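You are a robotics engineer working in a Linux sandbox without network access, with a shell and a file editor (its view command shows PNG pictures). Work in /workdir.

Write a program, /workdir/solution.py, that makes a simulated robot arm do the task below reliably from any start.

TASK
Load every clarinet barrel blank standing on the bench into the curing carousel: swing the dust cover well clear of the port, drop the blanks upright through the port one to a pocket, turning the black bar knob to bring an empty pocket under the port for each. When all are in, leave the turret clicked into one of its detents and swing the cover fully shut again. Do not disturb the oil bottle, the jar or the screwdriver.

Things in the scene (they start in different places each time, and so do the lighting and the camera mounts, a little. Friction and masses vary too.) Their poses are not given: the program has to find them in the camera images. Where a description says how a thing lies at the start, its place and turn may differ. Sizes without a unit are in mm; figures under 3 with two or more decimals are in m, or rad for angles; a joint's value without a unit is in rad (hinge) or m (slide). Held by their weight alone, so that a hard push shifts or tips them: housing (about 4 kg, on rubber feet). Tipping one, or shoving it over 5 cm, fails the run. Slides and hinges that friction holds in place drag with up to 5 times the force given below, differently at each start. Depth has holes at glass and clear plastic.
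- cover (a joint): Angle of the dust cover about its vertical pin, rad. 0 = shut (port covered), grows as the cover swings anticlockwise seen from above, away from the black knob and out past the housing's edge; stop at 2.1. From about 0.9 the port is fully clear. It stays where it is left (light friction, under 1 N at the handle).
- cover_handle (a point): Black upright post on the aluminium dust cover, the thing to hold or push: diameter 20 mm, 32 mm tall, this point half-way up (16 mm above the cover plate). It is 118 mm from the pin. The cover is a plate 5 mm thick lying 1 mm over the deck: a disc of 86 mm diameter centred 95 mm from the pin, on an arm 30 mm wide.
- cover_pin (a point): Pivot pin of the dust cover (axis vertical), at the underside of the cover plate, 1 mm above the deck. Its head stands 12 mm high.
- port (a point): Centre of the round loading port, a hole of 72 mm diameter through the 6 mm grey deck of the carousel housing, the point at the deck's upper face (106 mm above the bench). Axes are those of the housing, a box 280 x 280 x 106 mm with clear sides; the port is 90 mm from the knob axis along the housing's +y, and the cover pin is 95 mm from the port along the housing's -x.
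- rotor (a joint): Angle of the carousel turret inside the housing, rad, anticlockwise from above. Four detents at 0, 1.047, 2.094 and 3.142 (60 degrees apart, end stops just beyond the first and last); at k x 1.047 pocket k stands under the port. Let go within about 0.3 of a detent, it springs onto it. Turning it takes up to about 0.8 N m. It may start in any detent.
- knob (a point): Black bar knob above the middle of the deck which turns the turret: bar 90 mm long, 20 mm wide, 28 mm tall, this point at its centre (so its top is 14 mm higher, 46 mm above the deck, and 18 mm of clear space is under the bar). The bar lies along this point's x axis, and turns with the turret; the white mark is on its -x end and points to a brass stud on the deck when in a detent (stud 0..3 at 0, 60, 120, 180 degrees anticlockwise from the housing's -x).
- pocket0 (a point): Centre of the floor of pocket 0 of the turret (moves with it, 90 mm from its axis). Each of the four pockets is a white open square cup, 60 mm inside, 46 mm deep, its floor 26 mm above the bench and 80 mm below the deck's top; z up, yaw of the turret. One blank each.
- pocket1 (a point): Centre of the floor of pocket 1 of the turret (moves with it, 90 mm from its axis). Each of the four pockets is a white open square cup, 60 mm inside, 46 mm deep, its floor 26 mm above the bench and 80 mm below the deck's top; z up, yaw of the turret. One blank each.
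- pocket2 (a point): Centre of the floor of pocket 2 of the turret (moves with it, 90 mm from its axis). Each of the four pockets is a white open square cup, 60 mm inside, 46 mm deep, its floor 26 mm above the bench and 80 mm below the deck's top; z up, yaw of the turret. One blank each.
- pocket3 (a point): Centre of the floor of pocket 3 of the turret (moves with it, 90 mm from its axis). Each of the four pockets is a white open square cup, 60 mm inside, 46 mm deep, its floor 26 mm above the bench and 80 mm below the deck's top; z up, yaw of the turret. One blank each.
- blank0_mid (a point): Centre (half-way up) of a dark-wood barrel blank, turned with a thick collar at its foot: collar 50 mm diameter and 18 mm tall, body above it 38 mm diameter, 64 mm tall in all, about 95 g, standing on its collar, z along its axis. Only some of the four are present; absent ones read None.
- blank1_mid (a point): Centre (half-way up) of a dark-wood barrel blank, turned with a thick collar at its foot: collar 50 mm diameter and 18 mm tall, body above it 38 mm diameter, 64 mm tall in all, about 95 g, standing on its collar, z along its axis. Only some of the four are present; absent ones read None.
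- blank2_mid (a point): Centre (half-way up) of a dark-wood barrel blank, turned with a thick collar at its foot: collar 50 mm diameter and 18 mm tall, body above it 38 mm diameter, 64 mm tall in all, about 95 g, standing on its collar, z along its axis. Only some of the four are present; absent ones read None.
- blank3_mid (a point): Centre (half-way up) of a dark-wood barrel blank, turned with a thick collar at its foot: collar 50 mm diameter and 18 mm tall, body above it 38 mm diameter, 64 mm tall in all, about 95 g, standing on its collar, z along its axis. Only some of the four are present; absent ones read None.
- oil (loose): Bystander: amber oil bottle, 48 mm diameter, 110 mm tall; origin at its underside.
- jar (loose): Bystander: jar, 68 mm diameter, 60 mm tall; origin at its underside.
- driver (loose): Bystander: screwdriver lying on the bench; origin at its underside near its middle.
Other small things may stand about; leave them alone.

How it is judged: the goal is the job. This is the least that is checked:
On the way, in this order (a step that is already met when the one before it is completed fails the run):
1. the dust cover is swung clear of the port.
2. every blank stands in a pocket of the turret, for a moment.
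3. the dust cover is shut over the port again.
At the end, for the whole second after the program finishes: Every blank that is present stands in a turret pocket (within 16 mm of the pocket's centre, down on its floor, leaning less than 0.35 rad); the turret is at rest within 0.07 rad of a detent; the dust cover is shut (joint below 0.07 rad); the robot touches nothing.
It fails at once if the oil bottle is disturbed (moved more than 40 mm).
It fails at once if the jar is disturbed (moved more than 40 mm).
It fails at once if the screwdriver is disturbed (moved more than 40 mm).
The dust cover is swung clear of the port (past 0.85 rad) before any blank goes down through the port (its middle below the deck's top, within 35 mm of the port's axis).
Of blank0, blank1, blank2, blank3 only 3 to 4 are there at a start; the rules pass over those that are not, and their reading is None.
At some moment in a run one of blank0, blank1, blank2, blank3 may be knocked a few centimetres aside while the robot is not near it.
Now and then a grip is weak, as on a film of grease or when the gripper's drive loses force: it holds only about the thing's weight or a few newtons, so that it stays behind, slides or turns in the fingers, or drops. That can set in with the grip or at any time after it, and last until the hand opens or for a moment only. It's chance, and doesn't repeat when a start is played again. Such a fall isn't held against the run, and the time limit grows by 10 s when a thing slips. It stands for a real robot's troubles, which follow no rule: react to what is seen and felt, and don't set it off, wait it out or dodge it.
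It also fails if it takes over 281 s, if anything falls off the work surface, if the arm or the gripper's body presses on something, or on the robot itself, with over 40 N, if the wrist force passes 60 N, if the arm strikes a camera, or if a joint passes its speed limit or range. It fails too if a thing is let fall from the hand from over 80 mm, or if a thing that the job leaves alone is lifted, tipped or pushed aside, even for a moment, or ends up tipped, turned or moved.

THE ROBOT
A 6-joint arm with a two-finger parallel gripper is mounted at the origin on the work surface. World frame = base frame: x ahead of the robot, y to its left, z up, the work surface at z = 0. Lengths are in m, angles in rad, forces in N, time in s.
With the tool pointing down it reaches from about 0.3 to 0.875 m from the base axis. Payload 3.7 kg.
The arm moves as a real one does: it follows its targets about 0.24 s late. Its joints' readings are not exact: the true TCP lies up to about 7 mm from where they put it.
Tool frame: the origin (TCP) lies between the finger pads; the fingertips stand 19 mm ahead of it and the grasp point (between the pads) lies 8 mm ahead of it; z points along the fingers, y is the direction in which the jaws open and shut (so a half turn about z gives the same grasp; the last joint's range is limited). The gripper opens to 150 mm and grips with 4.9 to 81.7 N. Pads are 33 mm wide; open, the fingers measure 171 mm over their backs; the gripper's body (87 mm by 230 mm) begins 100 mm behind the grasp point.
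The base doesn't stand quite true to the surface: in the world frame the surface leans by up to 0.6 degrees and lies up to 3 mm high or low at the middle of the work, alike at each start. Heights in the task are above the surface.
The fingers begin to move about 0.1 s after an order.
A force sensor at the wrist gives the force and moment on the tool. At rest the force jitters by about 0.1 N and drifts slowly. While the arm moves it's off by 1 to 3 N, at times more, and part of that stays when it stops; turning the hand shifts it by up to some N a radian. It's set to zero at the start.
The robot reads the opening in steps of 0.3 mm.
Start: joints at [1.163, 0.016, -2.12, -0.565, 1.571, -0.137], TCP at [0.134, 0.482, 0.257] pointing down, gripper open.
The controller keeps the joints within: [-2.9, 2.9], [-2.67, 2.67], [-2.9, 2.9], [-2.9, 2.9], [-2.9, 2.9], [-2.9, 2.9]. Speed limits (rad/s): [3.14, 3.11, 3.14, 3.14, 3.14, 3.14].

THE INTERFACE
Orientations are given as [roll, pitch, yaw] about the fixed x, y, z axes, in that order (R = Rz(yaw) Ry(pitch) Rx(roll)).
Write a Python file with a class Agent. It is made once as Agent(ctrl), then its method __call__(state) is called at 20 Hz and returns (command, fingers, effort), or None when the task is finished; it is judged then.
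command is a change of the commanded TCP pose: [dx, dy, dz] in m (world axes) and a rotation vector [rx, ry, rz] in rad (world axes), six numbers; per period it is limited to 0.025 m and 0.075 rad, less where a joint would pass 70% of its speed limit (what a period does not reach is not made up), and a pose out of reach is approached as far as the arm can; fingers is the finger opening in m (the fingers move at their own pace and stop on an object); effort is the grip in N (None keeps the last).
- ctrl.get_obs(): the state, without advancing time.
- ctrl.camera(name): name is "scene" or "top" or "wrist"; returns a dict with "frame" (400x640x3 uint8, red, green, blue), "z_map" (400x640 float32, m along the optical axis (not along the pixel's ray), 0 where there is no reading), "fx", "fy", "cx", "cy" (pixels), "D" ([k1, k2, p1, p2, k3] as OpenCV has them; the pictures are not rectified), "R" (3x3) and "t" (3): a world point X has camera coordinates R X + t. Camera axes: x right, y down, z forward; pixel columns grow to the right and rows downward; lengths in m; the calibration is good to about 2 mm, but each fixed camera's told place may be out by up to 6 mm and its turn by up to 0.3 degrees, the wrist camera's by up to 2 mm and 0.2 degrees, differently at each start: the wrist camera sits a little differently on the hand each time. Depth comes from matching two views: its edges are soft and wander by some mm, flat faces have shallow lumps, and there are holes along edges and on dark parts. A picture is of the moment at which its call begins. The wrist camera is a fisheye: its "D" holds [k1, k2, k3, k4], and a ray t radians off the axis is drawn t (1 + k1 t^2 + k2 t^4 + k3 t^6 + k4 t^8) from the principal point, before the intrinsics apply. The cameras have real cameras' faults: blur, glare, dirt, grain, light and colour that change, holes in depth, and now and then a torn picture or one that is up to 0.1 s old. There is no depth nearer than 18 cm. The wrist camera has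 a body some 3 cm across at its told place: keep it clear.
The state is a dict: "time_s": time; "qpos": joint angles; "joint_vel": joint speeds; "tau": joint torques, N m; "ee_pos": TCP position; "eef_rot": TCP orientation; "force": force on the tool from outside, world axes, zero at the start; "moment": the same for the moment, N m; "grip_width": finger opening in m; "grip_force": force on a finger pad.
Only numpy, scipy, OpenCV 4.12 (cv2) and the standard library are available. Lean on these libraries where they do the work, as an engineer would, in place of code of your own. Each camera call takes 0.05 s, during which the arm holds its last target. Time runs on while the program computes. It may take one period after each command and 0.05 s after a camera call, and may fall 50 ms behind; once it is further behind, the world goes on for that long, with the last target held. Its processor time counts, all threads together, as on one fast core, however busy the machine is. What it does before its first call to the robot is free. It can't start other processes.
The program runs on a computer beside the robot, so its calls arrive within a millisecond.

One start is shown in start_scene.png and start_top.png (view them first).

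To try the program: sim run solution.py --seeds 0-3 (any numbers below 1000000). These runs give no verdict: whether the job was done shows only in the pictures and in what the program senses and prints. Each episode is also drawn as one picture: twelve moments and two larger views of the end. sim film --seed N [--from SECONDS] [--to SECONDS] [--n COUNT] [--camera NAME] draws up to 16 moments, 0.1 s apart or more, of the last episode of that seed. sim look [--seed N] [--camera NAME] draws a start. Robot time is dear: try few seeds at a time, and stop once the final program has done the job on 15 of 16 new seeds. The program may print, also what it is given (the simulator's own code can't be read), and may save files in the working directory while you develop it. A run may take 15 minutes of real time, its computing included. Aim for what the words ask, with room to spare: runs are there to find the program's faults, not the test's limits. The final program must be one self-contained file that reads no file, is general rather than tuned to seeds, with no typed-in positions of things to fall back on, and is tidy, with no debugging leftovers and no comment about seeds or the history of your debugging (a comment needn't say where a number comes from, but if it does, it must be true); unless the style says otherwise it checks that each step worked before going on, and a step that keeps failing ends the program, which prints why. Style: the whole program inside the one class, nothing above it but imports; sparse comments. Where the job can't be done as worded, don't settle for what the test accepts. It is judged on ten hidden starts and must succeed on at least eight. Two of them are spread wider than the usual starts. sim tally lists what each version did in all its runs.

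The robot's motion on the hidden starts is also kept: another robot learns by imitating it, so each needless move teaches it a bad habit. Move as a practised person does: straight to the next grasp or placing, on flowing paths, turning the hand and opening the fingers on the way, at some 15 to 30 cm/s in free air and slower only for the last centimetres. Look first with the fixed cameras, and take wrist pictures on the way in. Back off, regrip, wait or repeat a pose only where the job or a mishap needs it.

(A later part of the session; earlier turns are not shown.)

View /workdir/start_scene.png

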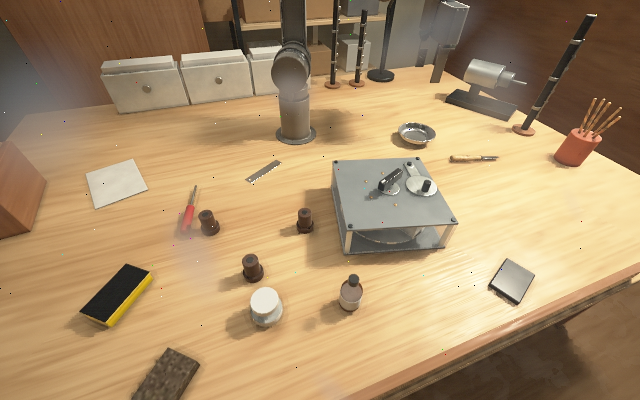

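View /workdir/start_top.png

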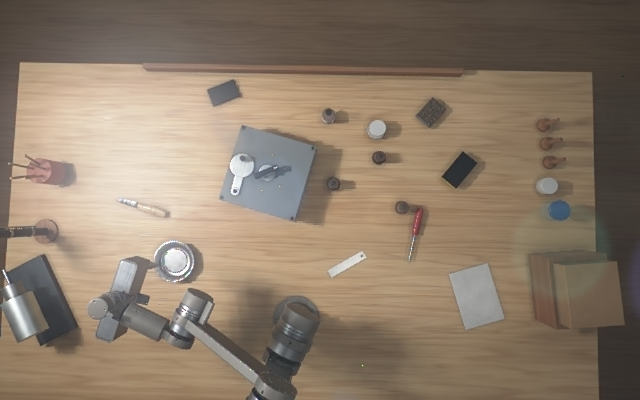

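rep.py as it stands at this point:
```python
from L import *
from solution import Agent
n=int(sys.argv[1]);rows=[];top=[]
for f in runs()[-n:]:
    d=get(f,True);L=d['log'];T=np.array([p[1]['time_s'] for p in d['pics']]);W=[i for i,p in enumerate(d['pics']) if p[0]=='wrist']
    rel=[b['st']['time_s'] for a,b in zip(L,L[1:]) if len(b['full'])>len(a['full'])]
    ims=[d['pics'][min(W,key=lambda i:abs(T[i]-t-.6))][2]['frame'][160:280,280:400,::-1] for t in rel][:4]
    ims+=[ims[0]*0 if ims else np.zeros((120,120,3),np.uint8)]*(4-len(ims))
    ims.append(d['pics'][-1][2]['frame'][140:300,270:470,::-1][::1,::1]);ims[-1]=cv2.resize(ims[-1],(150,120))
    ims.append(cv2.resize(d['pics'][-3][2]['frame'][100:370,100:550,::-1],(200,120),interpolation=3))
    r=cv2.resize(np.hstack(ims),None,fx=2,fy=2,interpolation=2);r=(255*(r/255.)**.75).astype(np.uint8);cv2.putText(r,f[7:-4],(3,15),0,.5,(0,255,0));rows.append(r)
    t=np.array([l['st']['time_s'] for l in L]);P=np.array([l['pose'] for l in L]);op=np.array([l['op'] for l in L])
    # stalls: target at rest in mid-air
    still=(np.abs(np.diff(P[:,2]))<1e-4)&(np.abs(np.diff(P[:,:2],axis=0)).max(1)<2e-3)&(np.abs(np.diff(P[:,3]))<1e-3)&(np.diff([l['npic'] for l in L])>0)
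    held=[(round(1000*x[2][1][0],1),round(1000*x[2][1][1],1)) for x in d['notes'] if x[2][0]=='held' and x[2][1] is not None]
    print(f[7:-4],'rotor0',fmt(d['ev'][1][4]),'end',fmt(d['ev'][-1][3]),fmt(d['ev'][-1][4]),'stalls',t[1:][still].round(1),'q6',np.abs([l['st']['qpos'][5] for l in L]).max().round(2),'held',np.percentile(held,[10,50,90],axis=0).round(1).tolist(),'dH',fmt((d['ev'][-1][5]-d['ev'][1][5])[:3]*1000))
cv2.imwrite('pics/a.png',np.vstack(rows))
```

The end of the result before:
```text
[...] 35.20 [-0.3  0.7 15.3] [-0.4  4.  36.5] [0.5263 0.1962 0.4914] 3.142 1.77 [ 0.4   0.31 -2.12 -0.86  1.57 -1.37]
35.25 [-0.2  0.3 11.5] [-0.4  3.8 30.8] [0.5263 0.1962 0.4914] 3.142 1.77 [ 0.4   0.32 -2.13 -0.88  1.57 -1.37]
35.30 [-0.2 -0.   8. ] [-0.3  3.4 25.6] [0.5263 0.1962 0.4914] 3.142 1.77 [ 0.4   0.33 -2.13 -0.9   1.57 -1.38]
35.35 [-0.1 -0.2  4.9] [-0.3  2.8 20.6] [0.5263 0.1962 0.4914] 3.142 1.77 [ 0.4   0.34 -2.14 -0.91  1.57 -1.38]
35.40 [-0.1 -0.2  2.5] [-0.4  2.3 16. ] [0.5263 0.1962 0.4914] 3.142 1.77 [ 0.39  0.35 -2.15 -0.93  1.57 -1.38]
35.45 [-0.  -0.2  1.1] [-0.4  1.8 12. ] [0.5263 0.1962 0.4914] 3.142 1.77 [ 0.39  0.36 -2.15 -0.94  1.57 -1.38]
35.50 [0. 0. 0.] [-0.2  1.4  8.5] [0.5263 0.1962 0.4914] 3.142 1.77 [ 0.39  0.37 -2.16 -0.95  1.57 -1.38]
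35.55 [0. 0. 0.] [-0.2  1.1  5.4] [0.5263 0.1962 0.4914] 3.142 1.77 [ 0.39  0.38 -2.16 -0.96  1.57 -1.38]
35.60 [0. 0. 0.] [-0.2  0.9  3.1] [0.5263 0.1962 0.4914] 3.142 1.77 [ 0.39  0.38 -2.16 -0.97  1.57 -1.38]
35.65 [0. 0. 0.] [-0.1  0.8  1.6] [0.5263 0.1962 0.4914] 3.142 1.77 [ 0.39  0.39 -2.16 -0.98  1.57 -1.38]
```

```bash
cd /workdir && sim run solution.py --seeds 200-203
```

```text
seed 200: ran (43.08 s, 0.07 s of it while the program computed)
  peaks (forces smoothed over 0.04 s; joint_speed as a share of its limit): {'wrist_N': 17.19, 'joint_speed': 0.44}
  printed:
    Done: 3 blanks loaded, turret in a detent, cover shut.
seed 201: ran (43.05 s)
  peaks (forces smoothed over 0.04 s; joint_speed as a share of its limit): {'wrist_N': 14.8, 'joint_speed': 0.45}
  printed:
    Done: 3 blanks loaded, turret in a detent, cover shut.
seed 202: ran (52.07 s, 0.07 s of it while the program computed)
  peaks (forces smoothed over 0.04 s; joint_speed as a share of its limit): {'wrist_N': 20.23, 'joint_speed': 0.45}
  printed:
    Done: 4 blanks loaded, turret in a detent, cover shut.
seed 203: ran (42.25 s)
  peaks (forces smoothed over 0.04 s; joint_speed as a share of its limit): {'wrist_N': 15.68, 'joint_speed': 0.44}
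  printed:
    Done: 3 blanks loaded, turret in a detent, cover shut.
seed 200 drawn, picture: /workdir/pics/film_40_200.png
seed 201 drawn, picture: /workdir/pics/film_40_201.png
seed 202 drawn, picture: /workdir/pics/film_40_202.png
seed 203 drawn, picture: /workdir/pics/film_40_203.png
4 run
```

```bash
cd /workdir && cat > ends.py <<'E'
import sys,glob,cv2,numpy as np,os
rows=[]
for s in sys.argv[1:]:
    im=cv2.imread(max(glob.glob('pics/film_*_%s.png'%s),key=os.path.getmtime))
    a=cv2.resize(im[:225,:300],(480,360));b=cv2.resize(im[450:675,900:],(480,360));c=cv2.resize(im[790:970,230:470],(480,360),interpolation=2);d=cv2.resize(im[675:,600:],(480,360))
    r=np.hstack([a,b,c,d]);cv2.putText(r,s,(5,50),0,1,(0,255,0),2);rows.append(r)
cv2.imwrite('pics/a.png',np.vstack(rows))
E
python ends.py 200 201 202 203
```

View /workdir/pics/a.png

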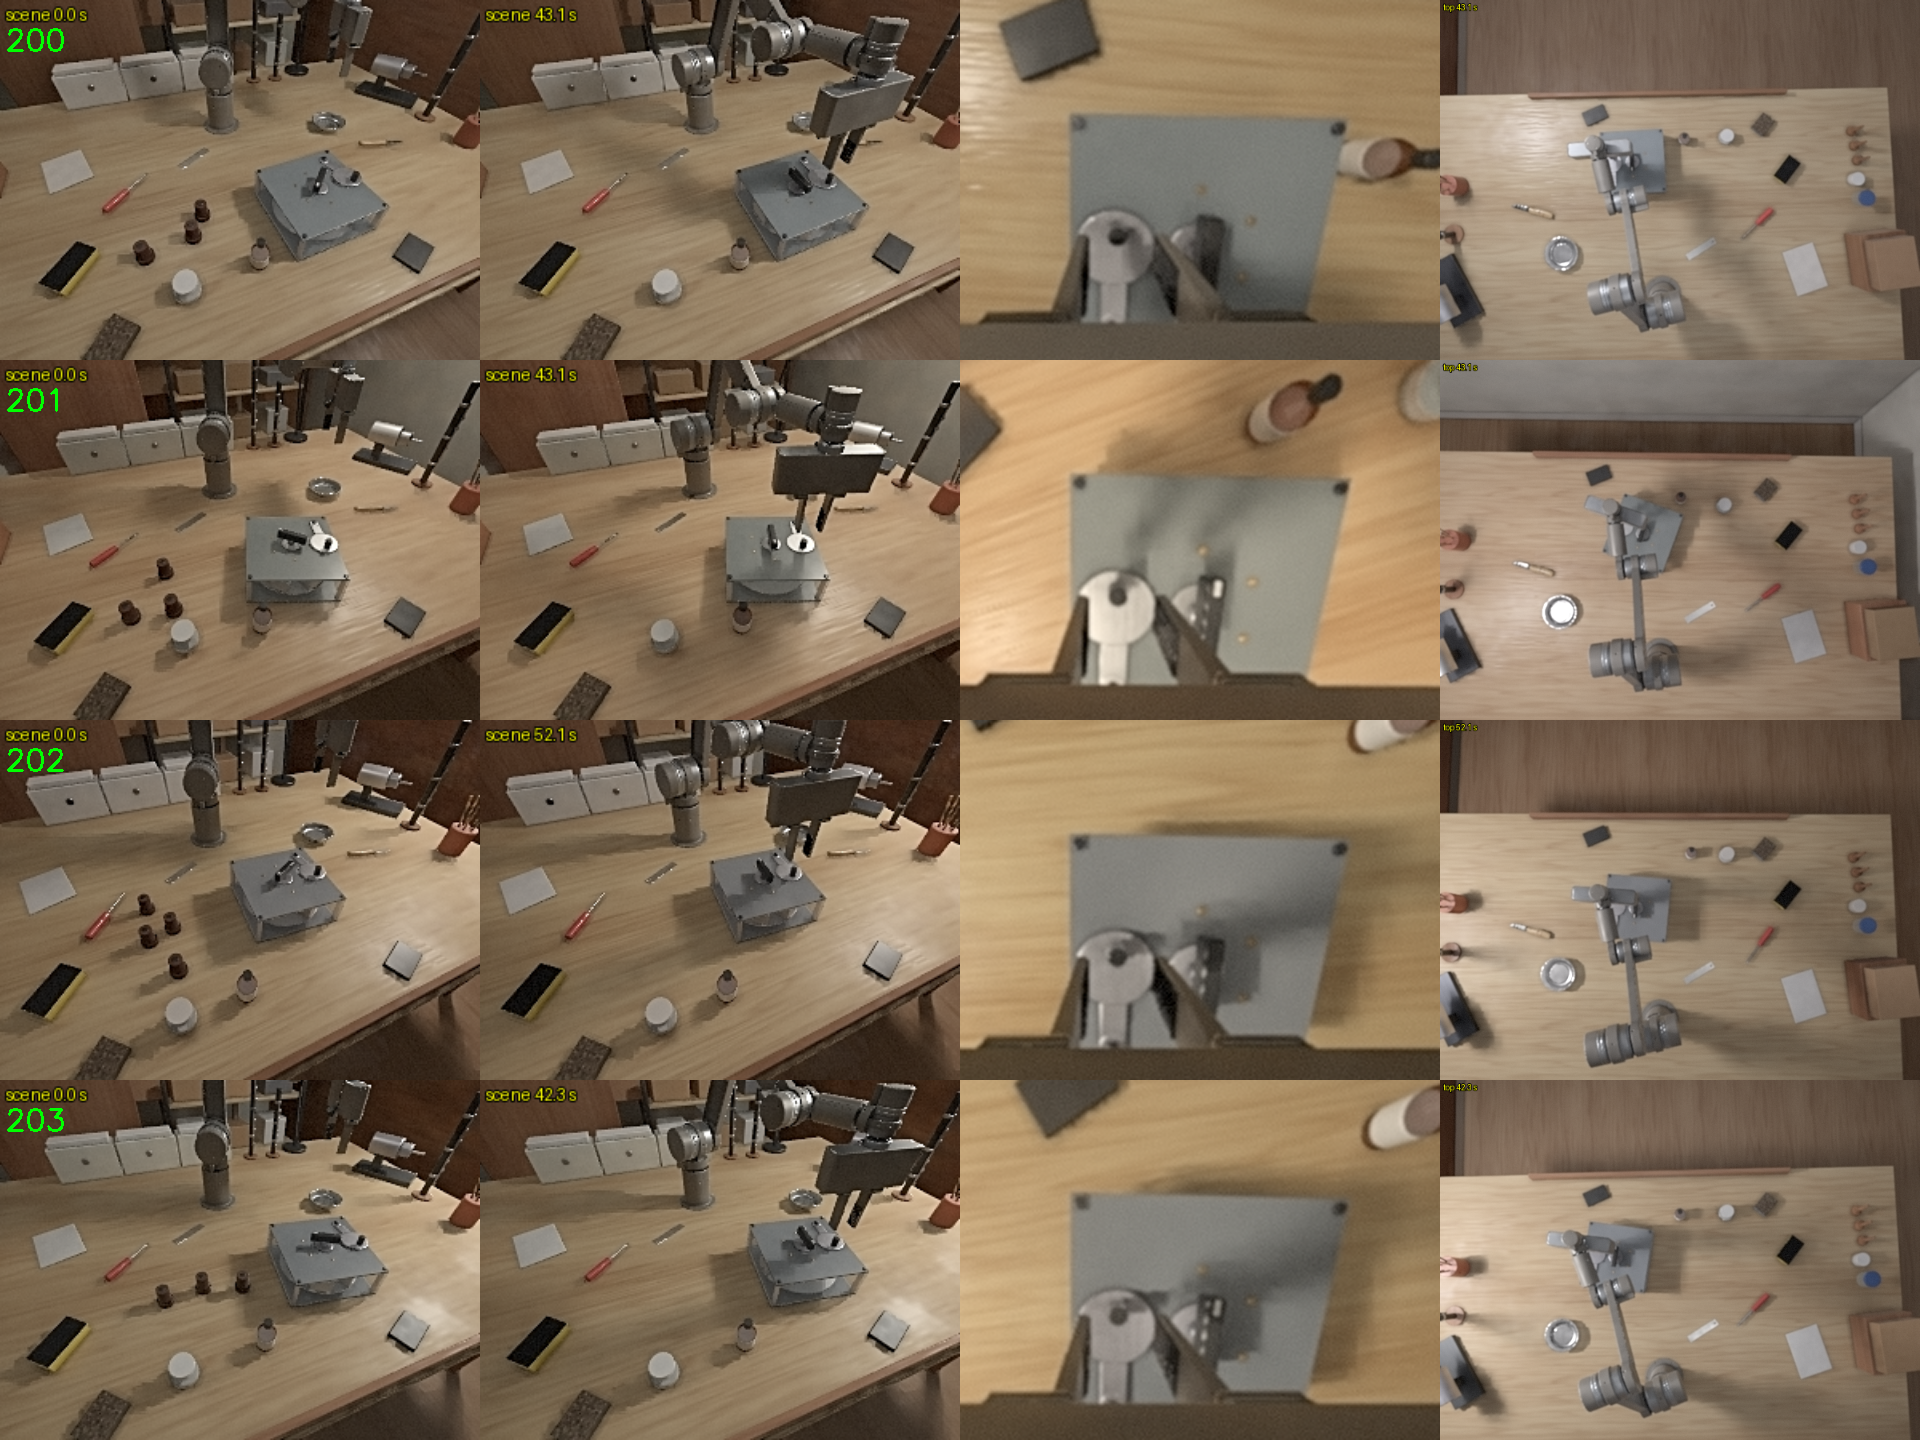

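```bash
cd /workdir && sim run solution.py --seeds 204-207 && python ends.py 204 205 206 207
```

View /workdir/pics/a.png

```text
seed 204: ran (57.35 s)
  peaks (forces smoothed over 0.04 s; joint_speed as a share of its limit): {'wrist_N': 18.9, 'joint_speed': 0.46}
  printed:
    Done: 4 blanks loaded, turret in a detent, cover shut.
seed 205: ran (44.1 s)
  peaks (forces smoothed over 0.04 s; joint_speed as a share of its limit): {'wrist_N': 19.18, 'joint_speed': 0.44}
  printed:
    19.9 s, load_blank: the grip slipped
    Done: 3 blanks loaded, turret in a detent, cover shut.
seed 206: ran (43.8 s)
  peaks (forces smoothed over 0.04 s; joint_speed as a share of its limit): {'wrist_N': 19.97, 'joint_speed': 0.42}
  printed:
    Done: 3 blanks loaded, turret in a detent, cover shut.
seed 207: ran (50.15 s)
  peaks (forces smoothed over 0.04 s; joint_speed as a share of its limit): {'wrist_N': 19.8, 'joint_speed': 0.49}
  printed:
    Done: 4 blanks loaded, turret in a detent, cover shut.
seed 204 drawn, picture: /workdir/pics/film_44_204.png
seed 205 drawn, picture: /workdir/pics/film_44_205.png
seed 206 drawn, picture: /workdir/pics/film_44_206.png
seed 207 drawn, picture: /workdir/pics/film_44_207.png
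4 run
```

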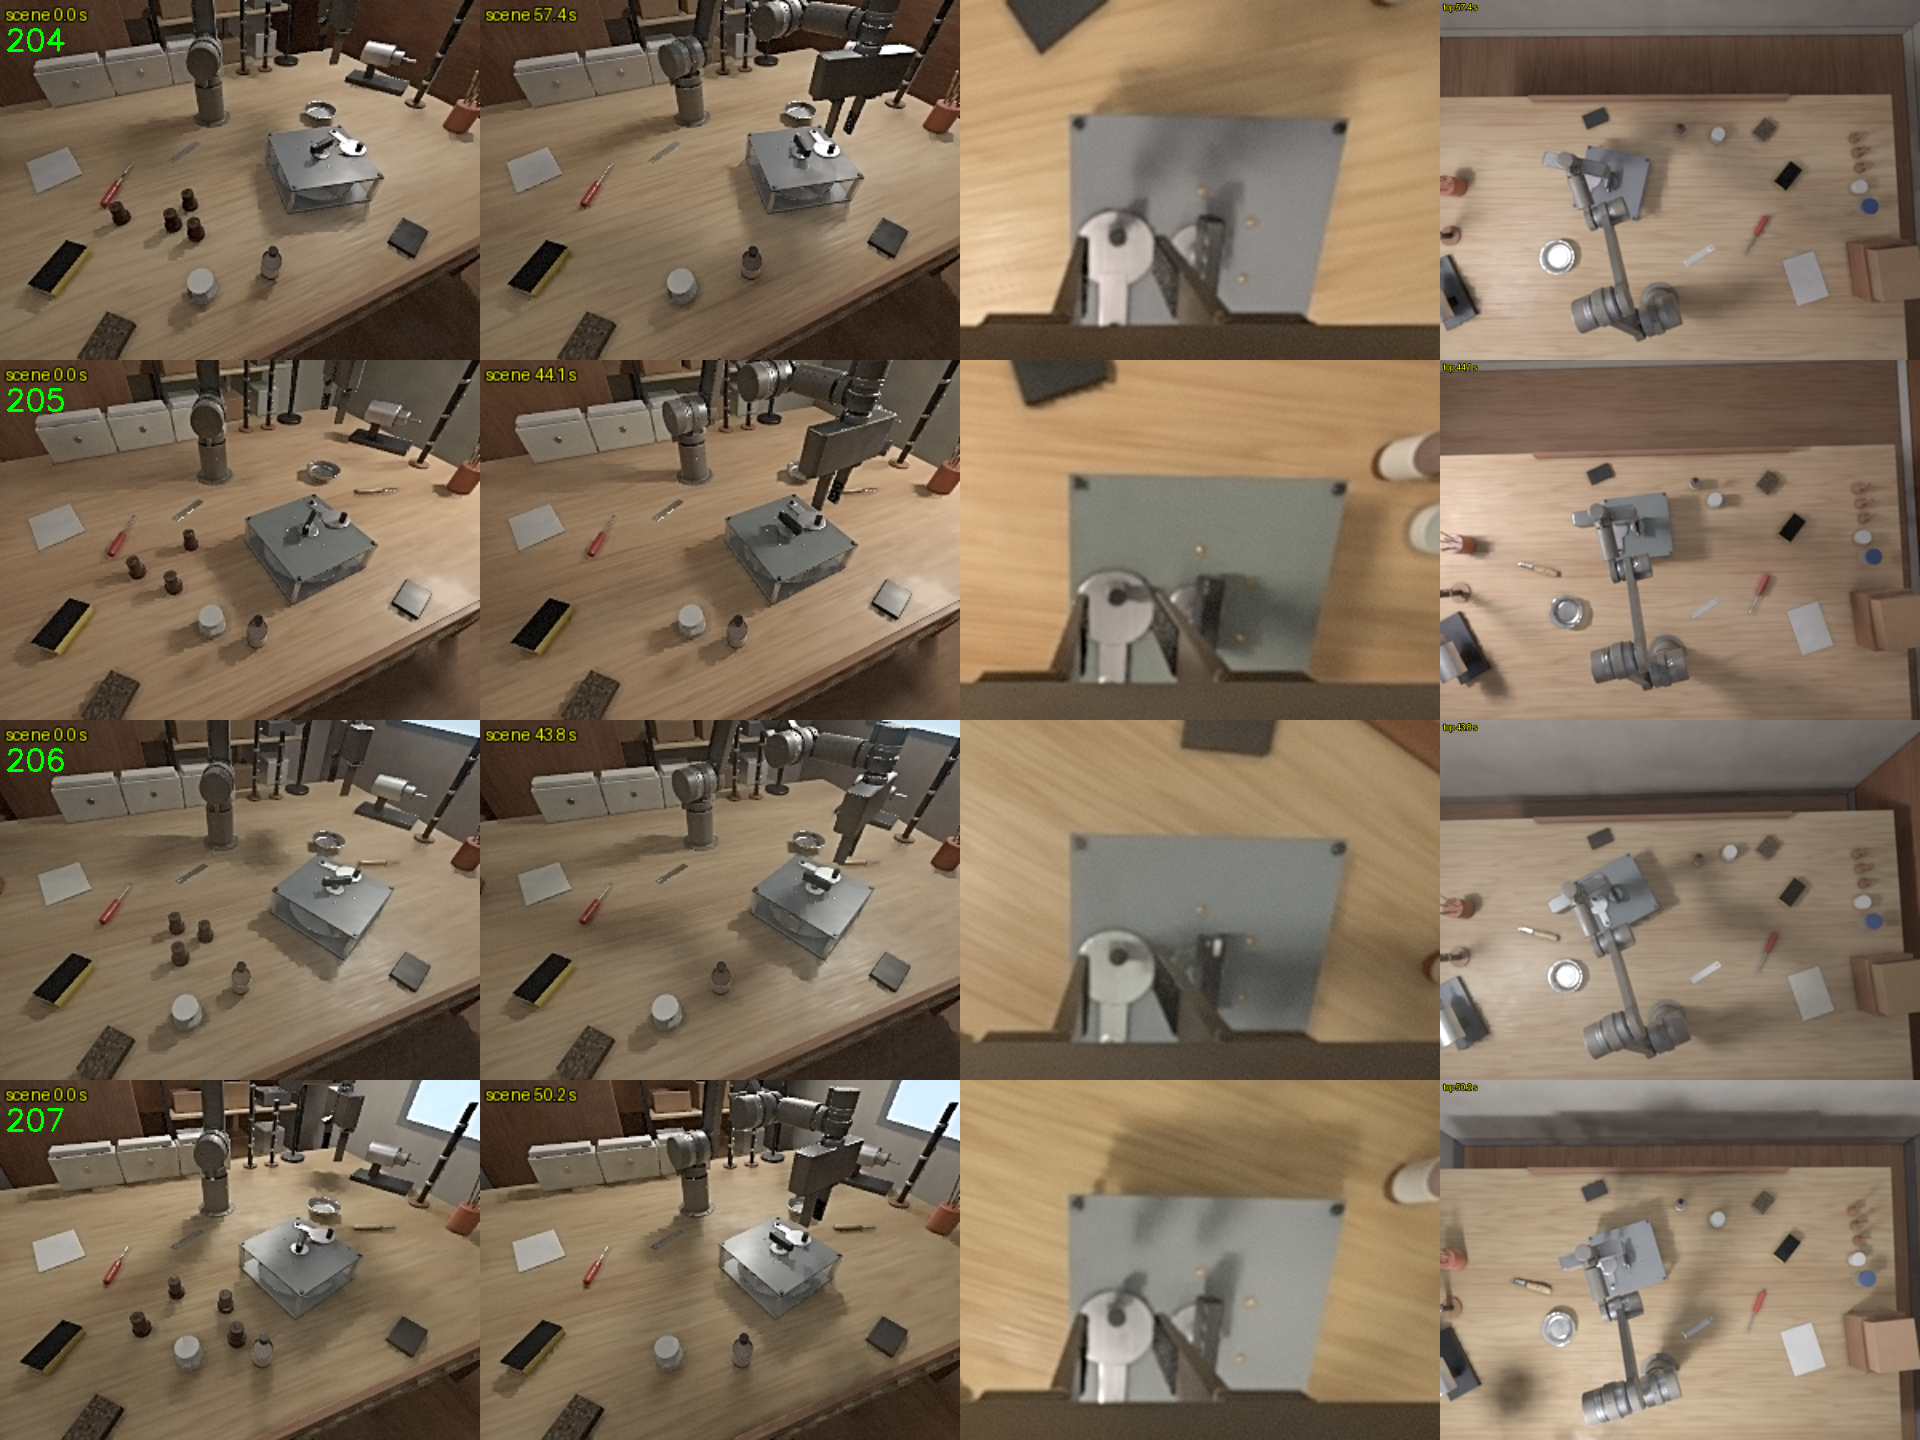

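```bash
cd /workdir && sim run solution.py --seeds 208-211 && python ends.py 208 209 210 211
```

View /workdir/pics/a.png

```text
seed 208: ran (53.55 s)
  peaks (forces smoothed over 0.04 s; joint_speed as a share of its limit): {'wrist_N': 17.92, 'joint_speed': 0.47}
  printed:
    Done: 4 blanks loaded, turret in a detent, cover shut.
seed 209: ran (53.95 s)
  peaks (forces smoothed over 0.04 s; joint_speed as a share of its limit): {'wrist_N': 18.2, 'joint_speed': 0.32}
  printed:
    Done: 4 blanks loaded, turret in a detent, cover shut.
seed 210: ran (63.2 s)
  peaks (forces smoothed over 0.04 s; joint_speed as a share of its limit): {'wrist_N': 21.09, 'joint_speed': 0.44}
  printed:
    5.8 s, turn_turret: the knob has not been made out
    7.2 s, turn_turret: the knob has not been made out
    49.5 s, load_blank: the grip slipped
    Done: 4 blanks loaded, turret in a detent, cover shut.
seed 211: ran (45.5 s)
  peaks (forces smoothed over 0.04 s; joint_speed as a share of its limit): {'wrist_N': 14.69, 'joint_speed': 0.42}
  printed:
    32.8 s, load_blank: the grip slipped
    Done: 3 blanks loaded, turret in a detent, cover shut.
seed 208 drawn, picture: /workdir/pics/film_48_208.png
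seed 209 drawn, picture: /workdir/pics/film_48_209.png
seed 210 drawn, picture: /workdir/pics/film_48_210.png
seed 211 drawn, picture: /workdir/pics/film_48_211.png
4 run
```

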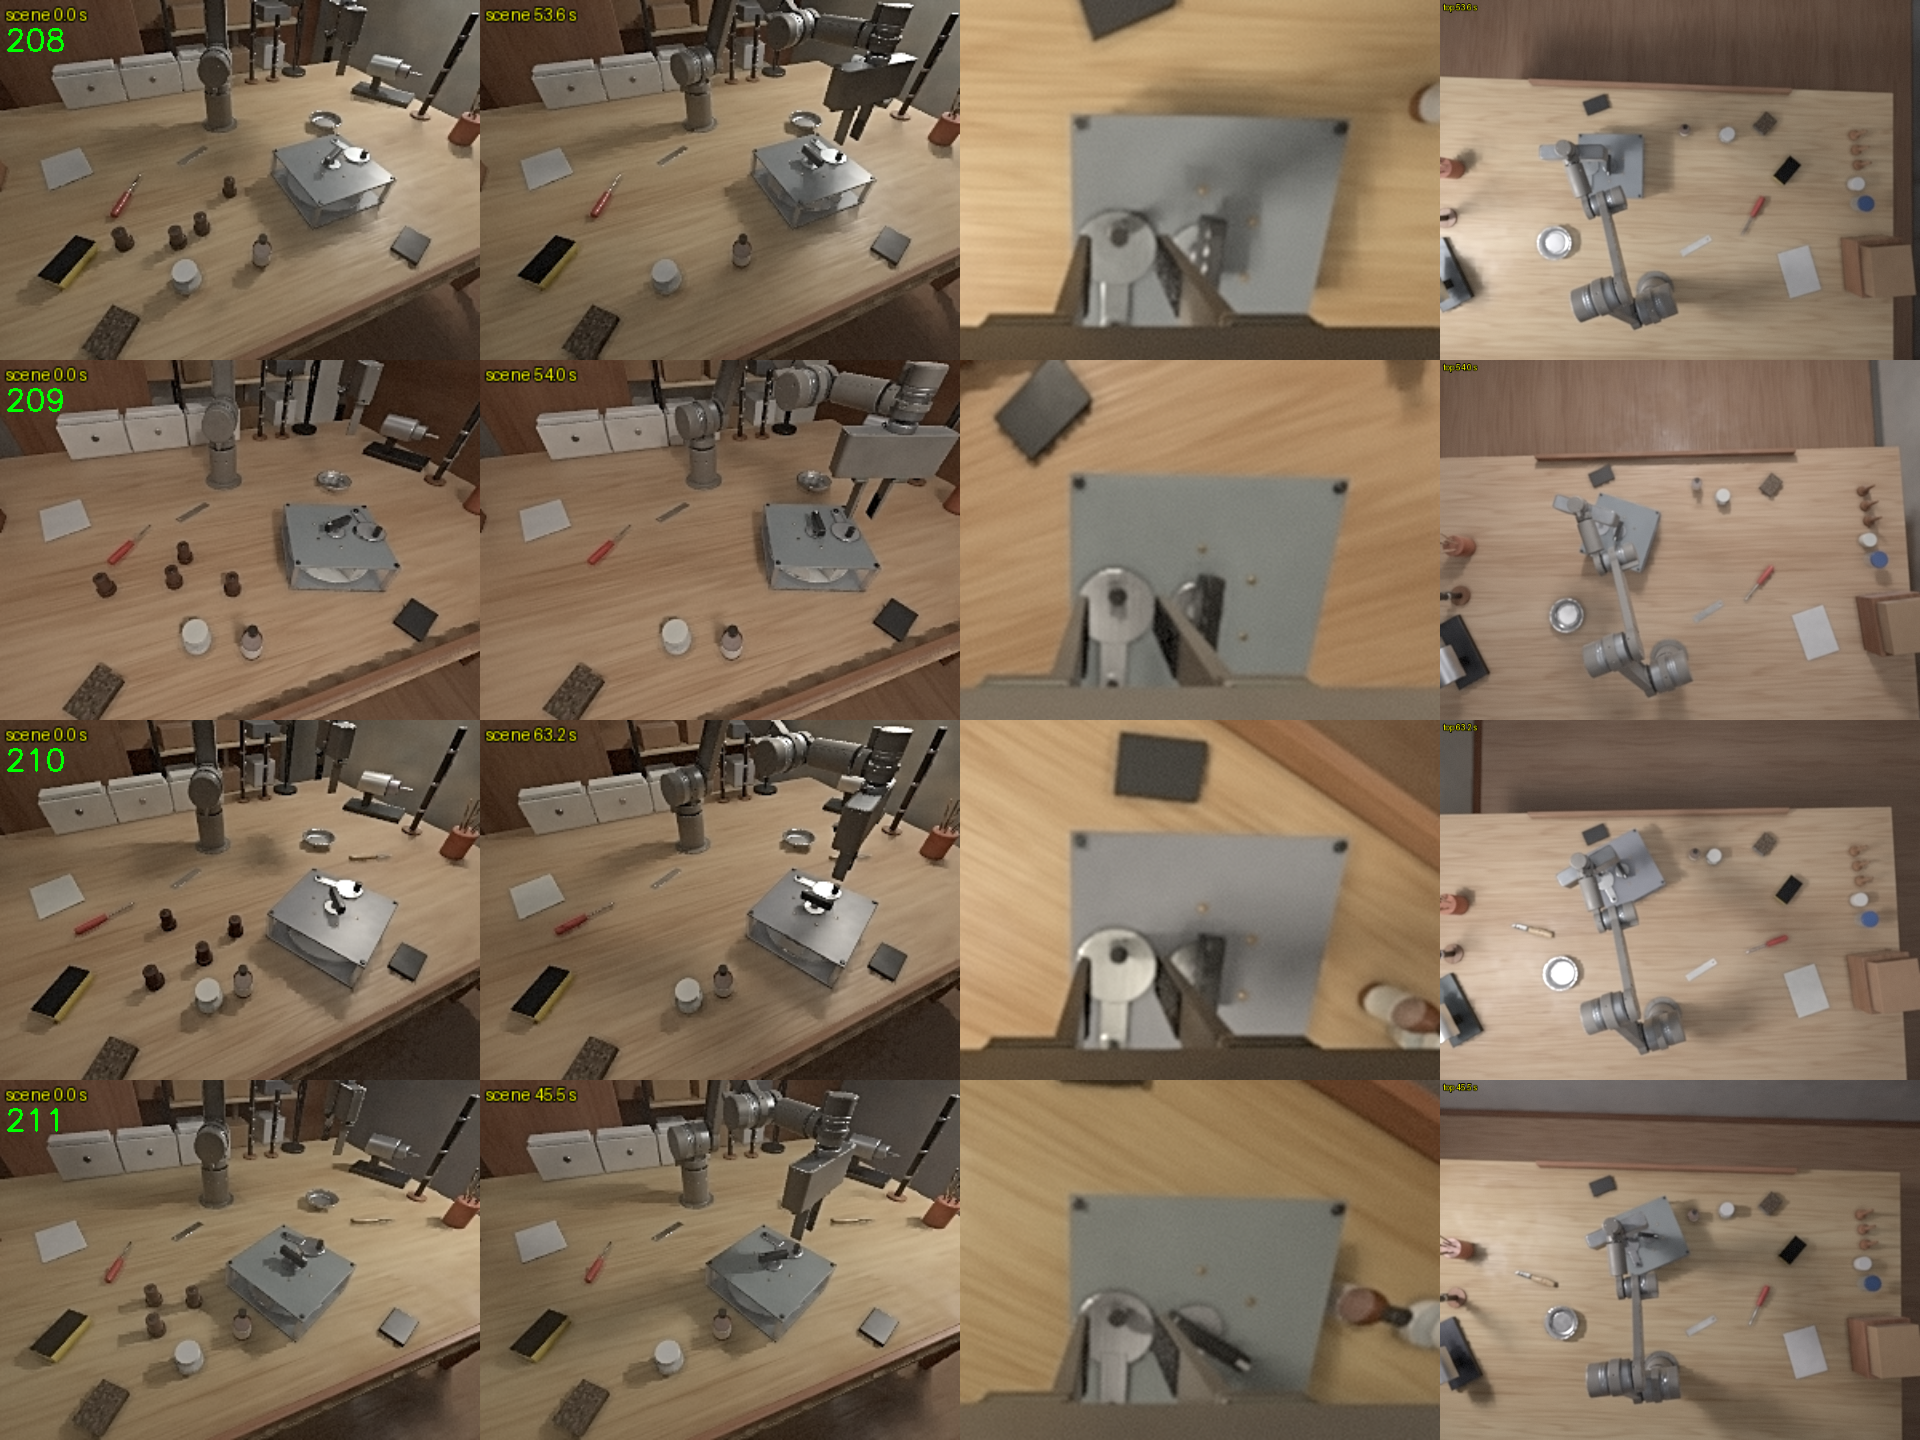

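```bash
cd /workdir && sim run solution.py --seeds 212-215 && python ends.py 212 213 214 215; sim film --seed 210 --from 0.6 --to 10 --n 16 --camera wrist; sim tally | tail -2
```

View /workdir/pics/a.png

```text
seed 212: ran (42.95 s)
  peaks (forces smoothed over 0.04 s; joint_speed as a share of its limit): {'wrist_N': 21.8, 'joint_speed': 0.39}
  printed:
    Done: 3 blanks loaded, turret in a detent, cover shut.
seed 213: ran (40.75 s)
  peaks (forces smoothed over 0.04 s; joint_speed as a share of its limit): {'wrist_N': 15.21, 'joint_speed': 0.45}
  printed:
    Done: 3 blanks loaded, turret in a detent, cover shut.
seed 214: ran (52.3 s)
  peaks (forces smoothed over 0.04 s; joint_speed as a share of its limit): {'wrist_N': 16.45, 'joint_speed': 0.47}
  printed:
    Done: 4 blanks loaded, turret in a detent, cover shut.
seed 215: ran (43.5 s)
  peaks (forces smoothed over 0.04 s; joint_speed as a share of its limit): {'wrist_N': 17.12, 'joint_speed': 0.44}
  printed:
    Done: 3 blanks loaded, turret in a detent, cover shut.
seed 212 drawn, picture: /workdir/pics/film_52_212.png
seed 213 drawn, picture: /workdir/pics/film_52_213.png
seed 214 drawn, picture: /workdir/pics/film_52_214.png
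seed 215 drawn, picture: /workdir/pics/film_52_215.png
4 run
picture: /workdir/pics/part_6_210.png
version 15, dev.py: 2 runs, on seeds 101-102; peak wrist force 25 N, highest fall 20 mm, largest shift of a thing to be left alone 0 mm
version 16, solution.py as it stands: 16 runs, on seeds 200-215; peak wrist force 22 N, highest fall 23 mm, largest shift of a thing to be left alone 0 mm
```

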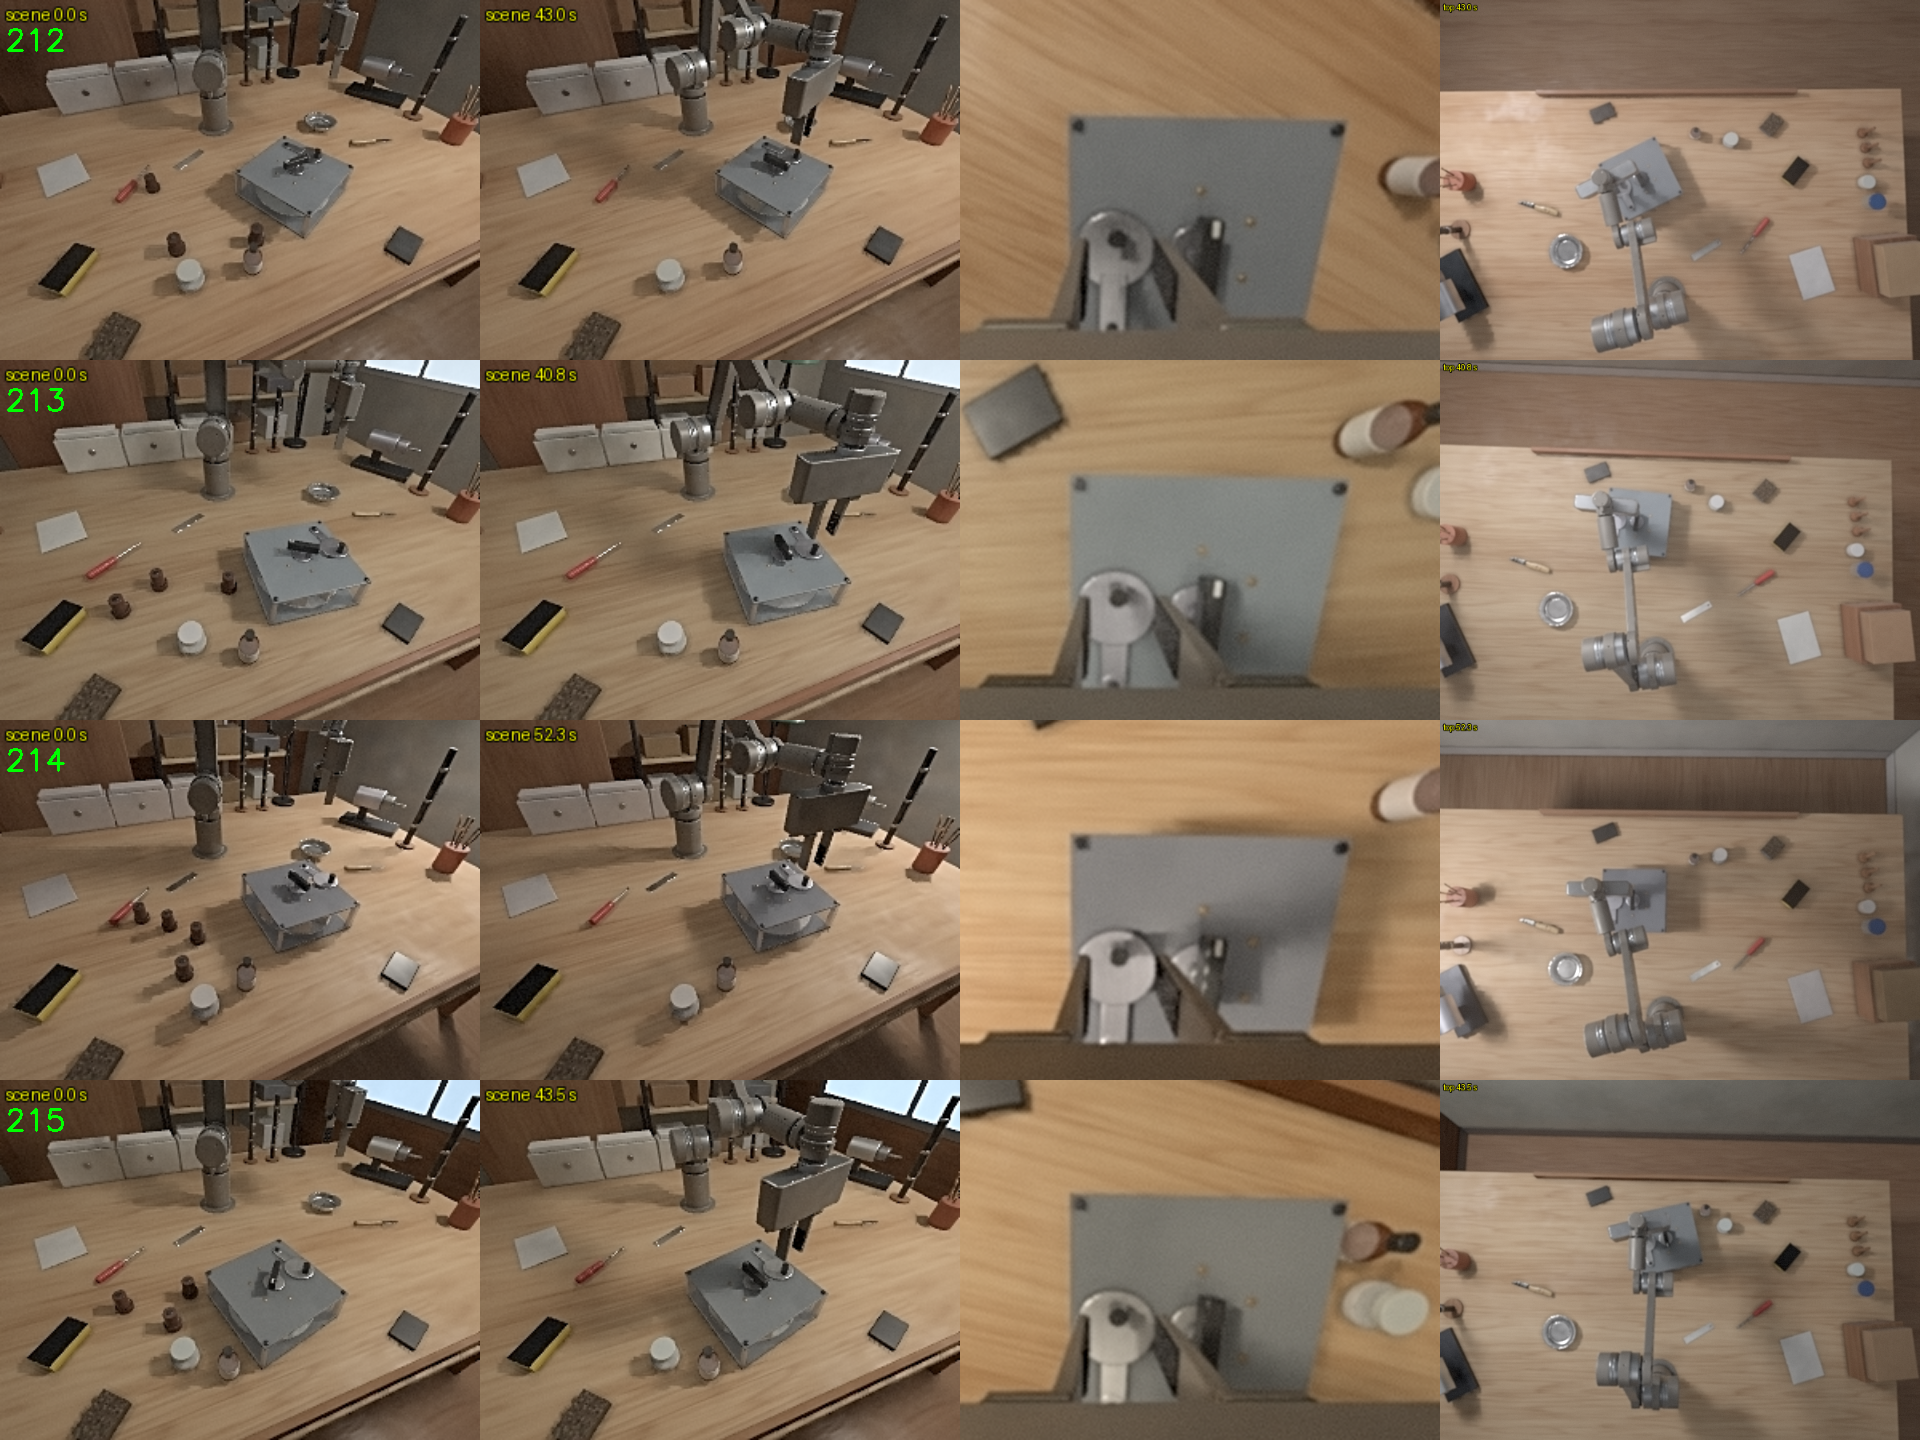

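```bash
cd /workdir && a=$(sim film --seed 205 --from 19.2 --to 21.6 --n 4 | cut -d' ' -f2); b=$(sim film --seed 210 --from 48.8 --to 51.2 --n 4| cut -d' ' -f2); c=$(sim film --seed 211 --from 32.1 --to 34.5 --n 4| cut -d' ' -f2); python -c "
import cv2,numpy as np
cv2.imwrite('pics/a.png',np.vstack([cv2.imread(f) for f in '$a $b $c'.split()]))"; grep -n "#" solution.py | grep -v -- "-----"; awk 'length>120' solution.py | wc -l; grep -nE "open\(|seed|note|pickle" solution.py; head -9 solution.py
```

View /workdir/pics/a.png

View /workdir/pics/part_6_210.png

```text
23:    # Housing, in its own frame.
34:    # Blank.
43:    # Arm and hand.
56:    # Link lengths, fitted to the joint and TCP readings.
59:    # A blank's outline shows a little inside its true place in the wrist pictures.
164:            # No handle where it was expected: the port is on another side of the square.
396:            # With no room to lean here, the blank is first laid down where there is.
399:            # Past the hand's steepest lean, the blank is left to rock onto its foot.
583:            # A picture holds the arm for a period, so the steps around it are longer.
606:                # A pocket leaves only 5 mm a side, so the arm's remaining error is steered out.
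631:        # The heights are a cubic Bezier; each end has a straight run and a handle length to choose.
893:            # The cover and its handle stand proud of the deck on the port's side.
914:        # Glass gives no depth, and a bottle is wider than its cap.
1033:        # A picture taken on the move may be old, so it counts only where the housing was found in it.
1069:        # Depth places the square roughly.
1081:        # The colour edges place it finely, where no side wall shows below them.
1094:        # The known distance between opposite edges calibrates the depth.
1147:        # At the first and last detent only the white mark tells the bar's ends apart.
1185:        # The collar's glossy wall may pass for the bench, so its rim is free to lie nearer or farther.
1207:        # Only against the bench does the collar stand out clearly.
0
import cv2
import numpy as np
from scipy.optimize import least_squares
from scipy.spatial import KDTree
from scipy.spatial.distance import cdist
from scipy.spatial.transform import Rotation


class Agent:
```

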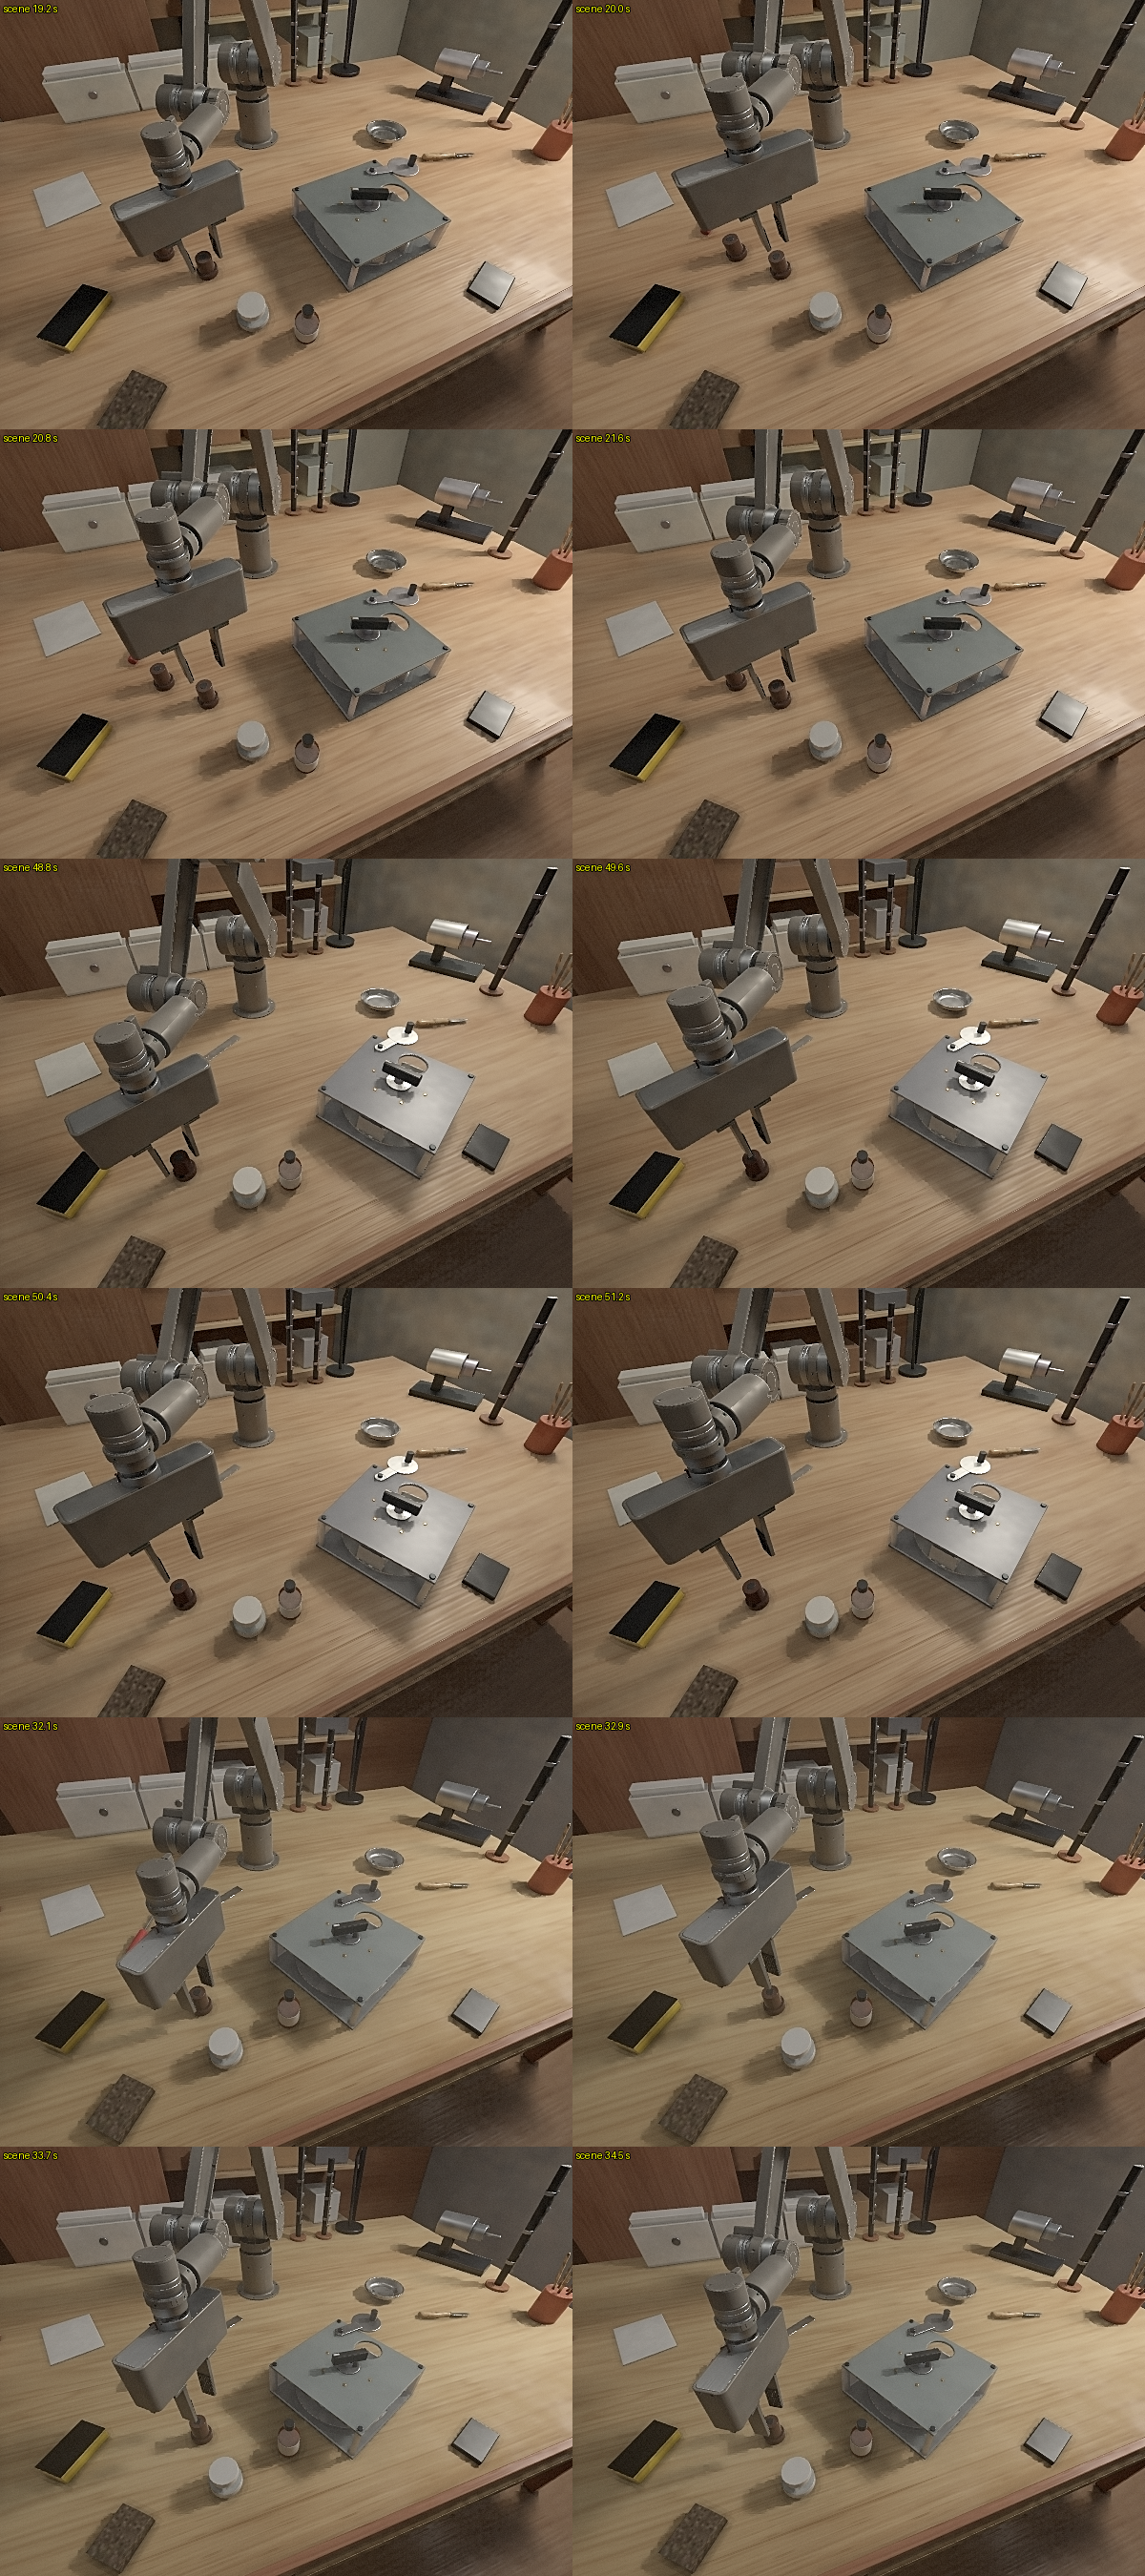

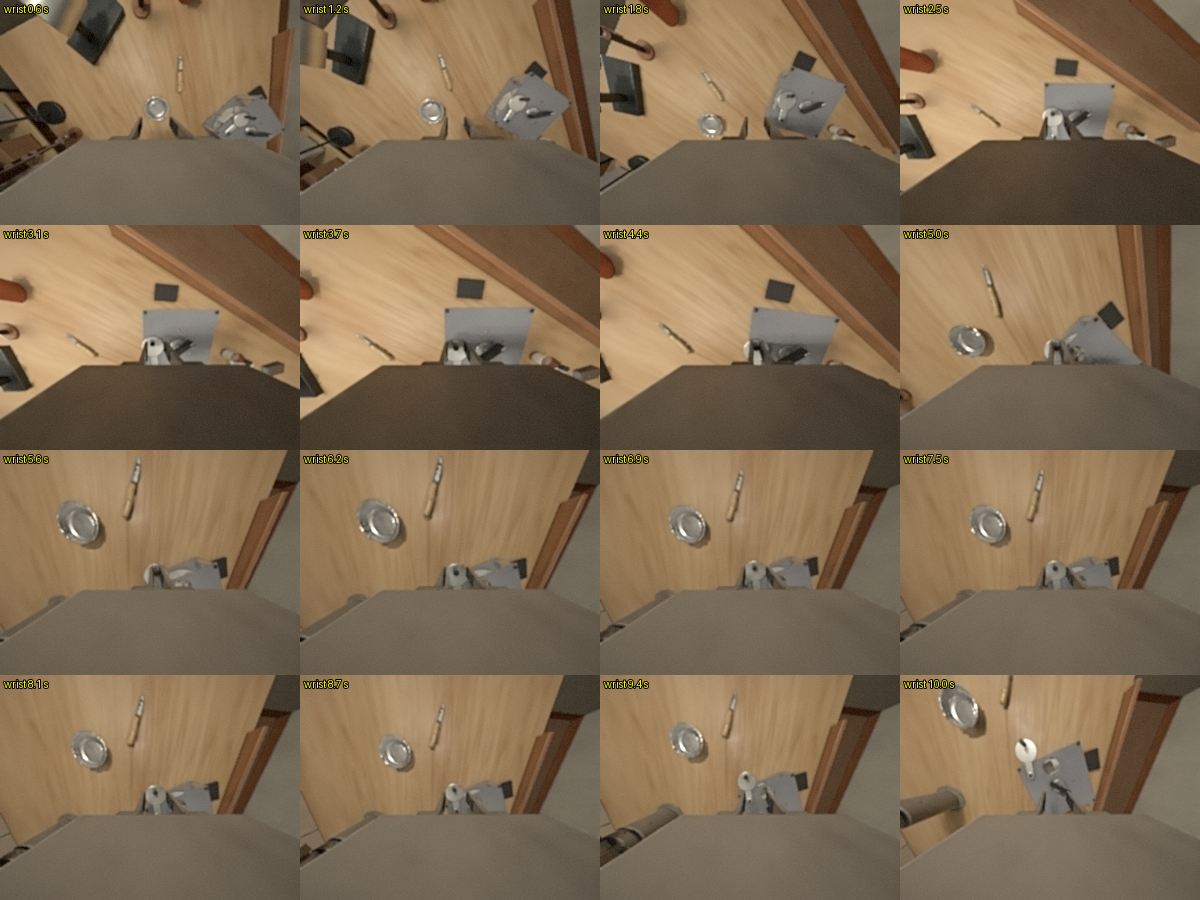

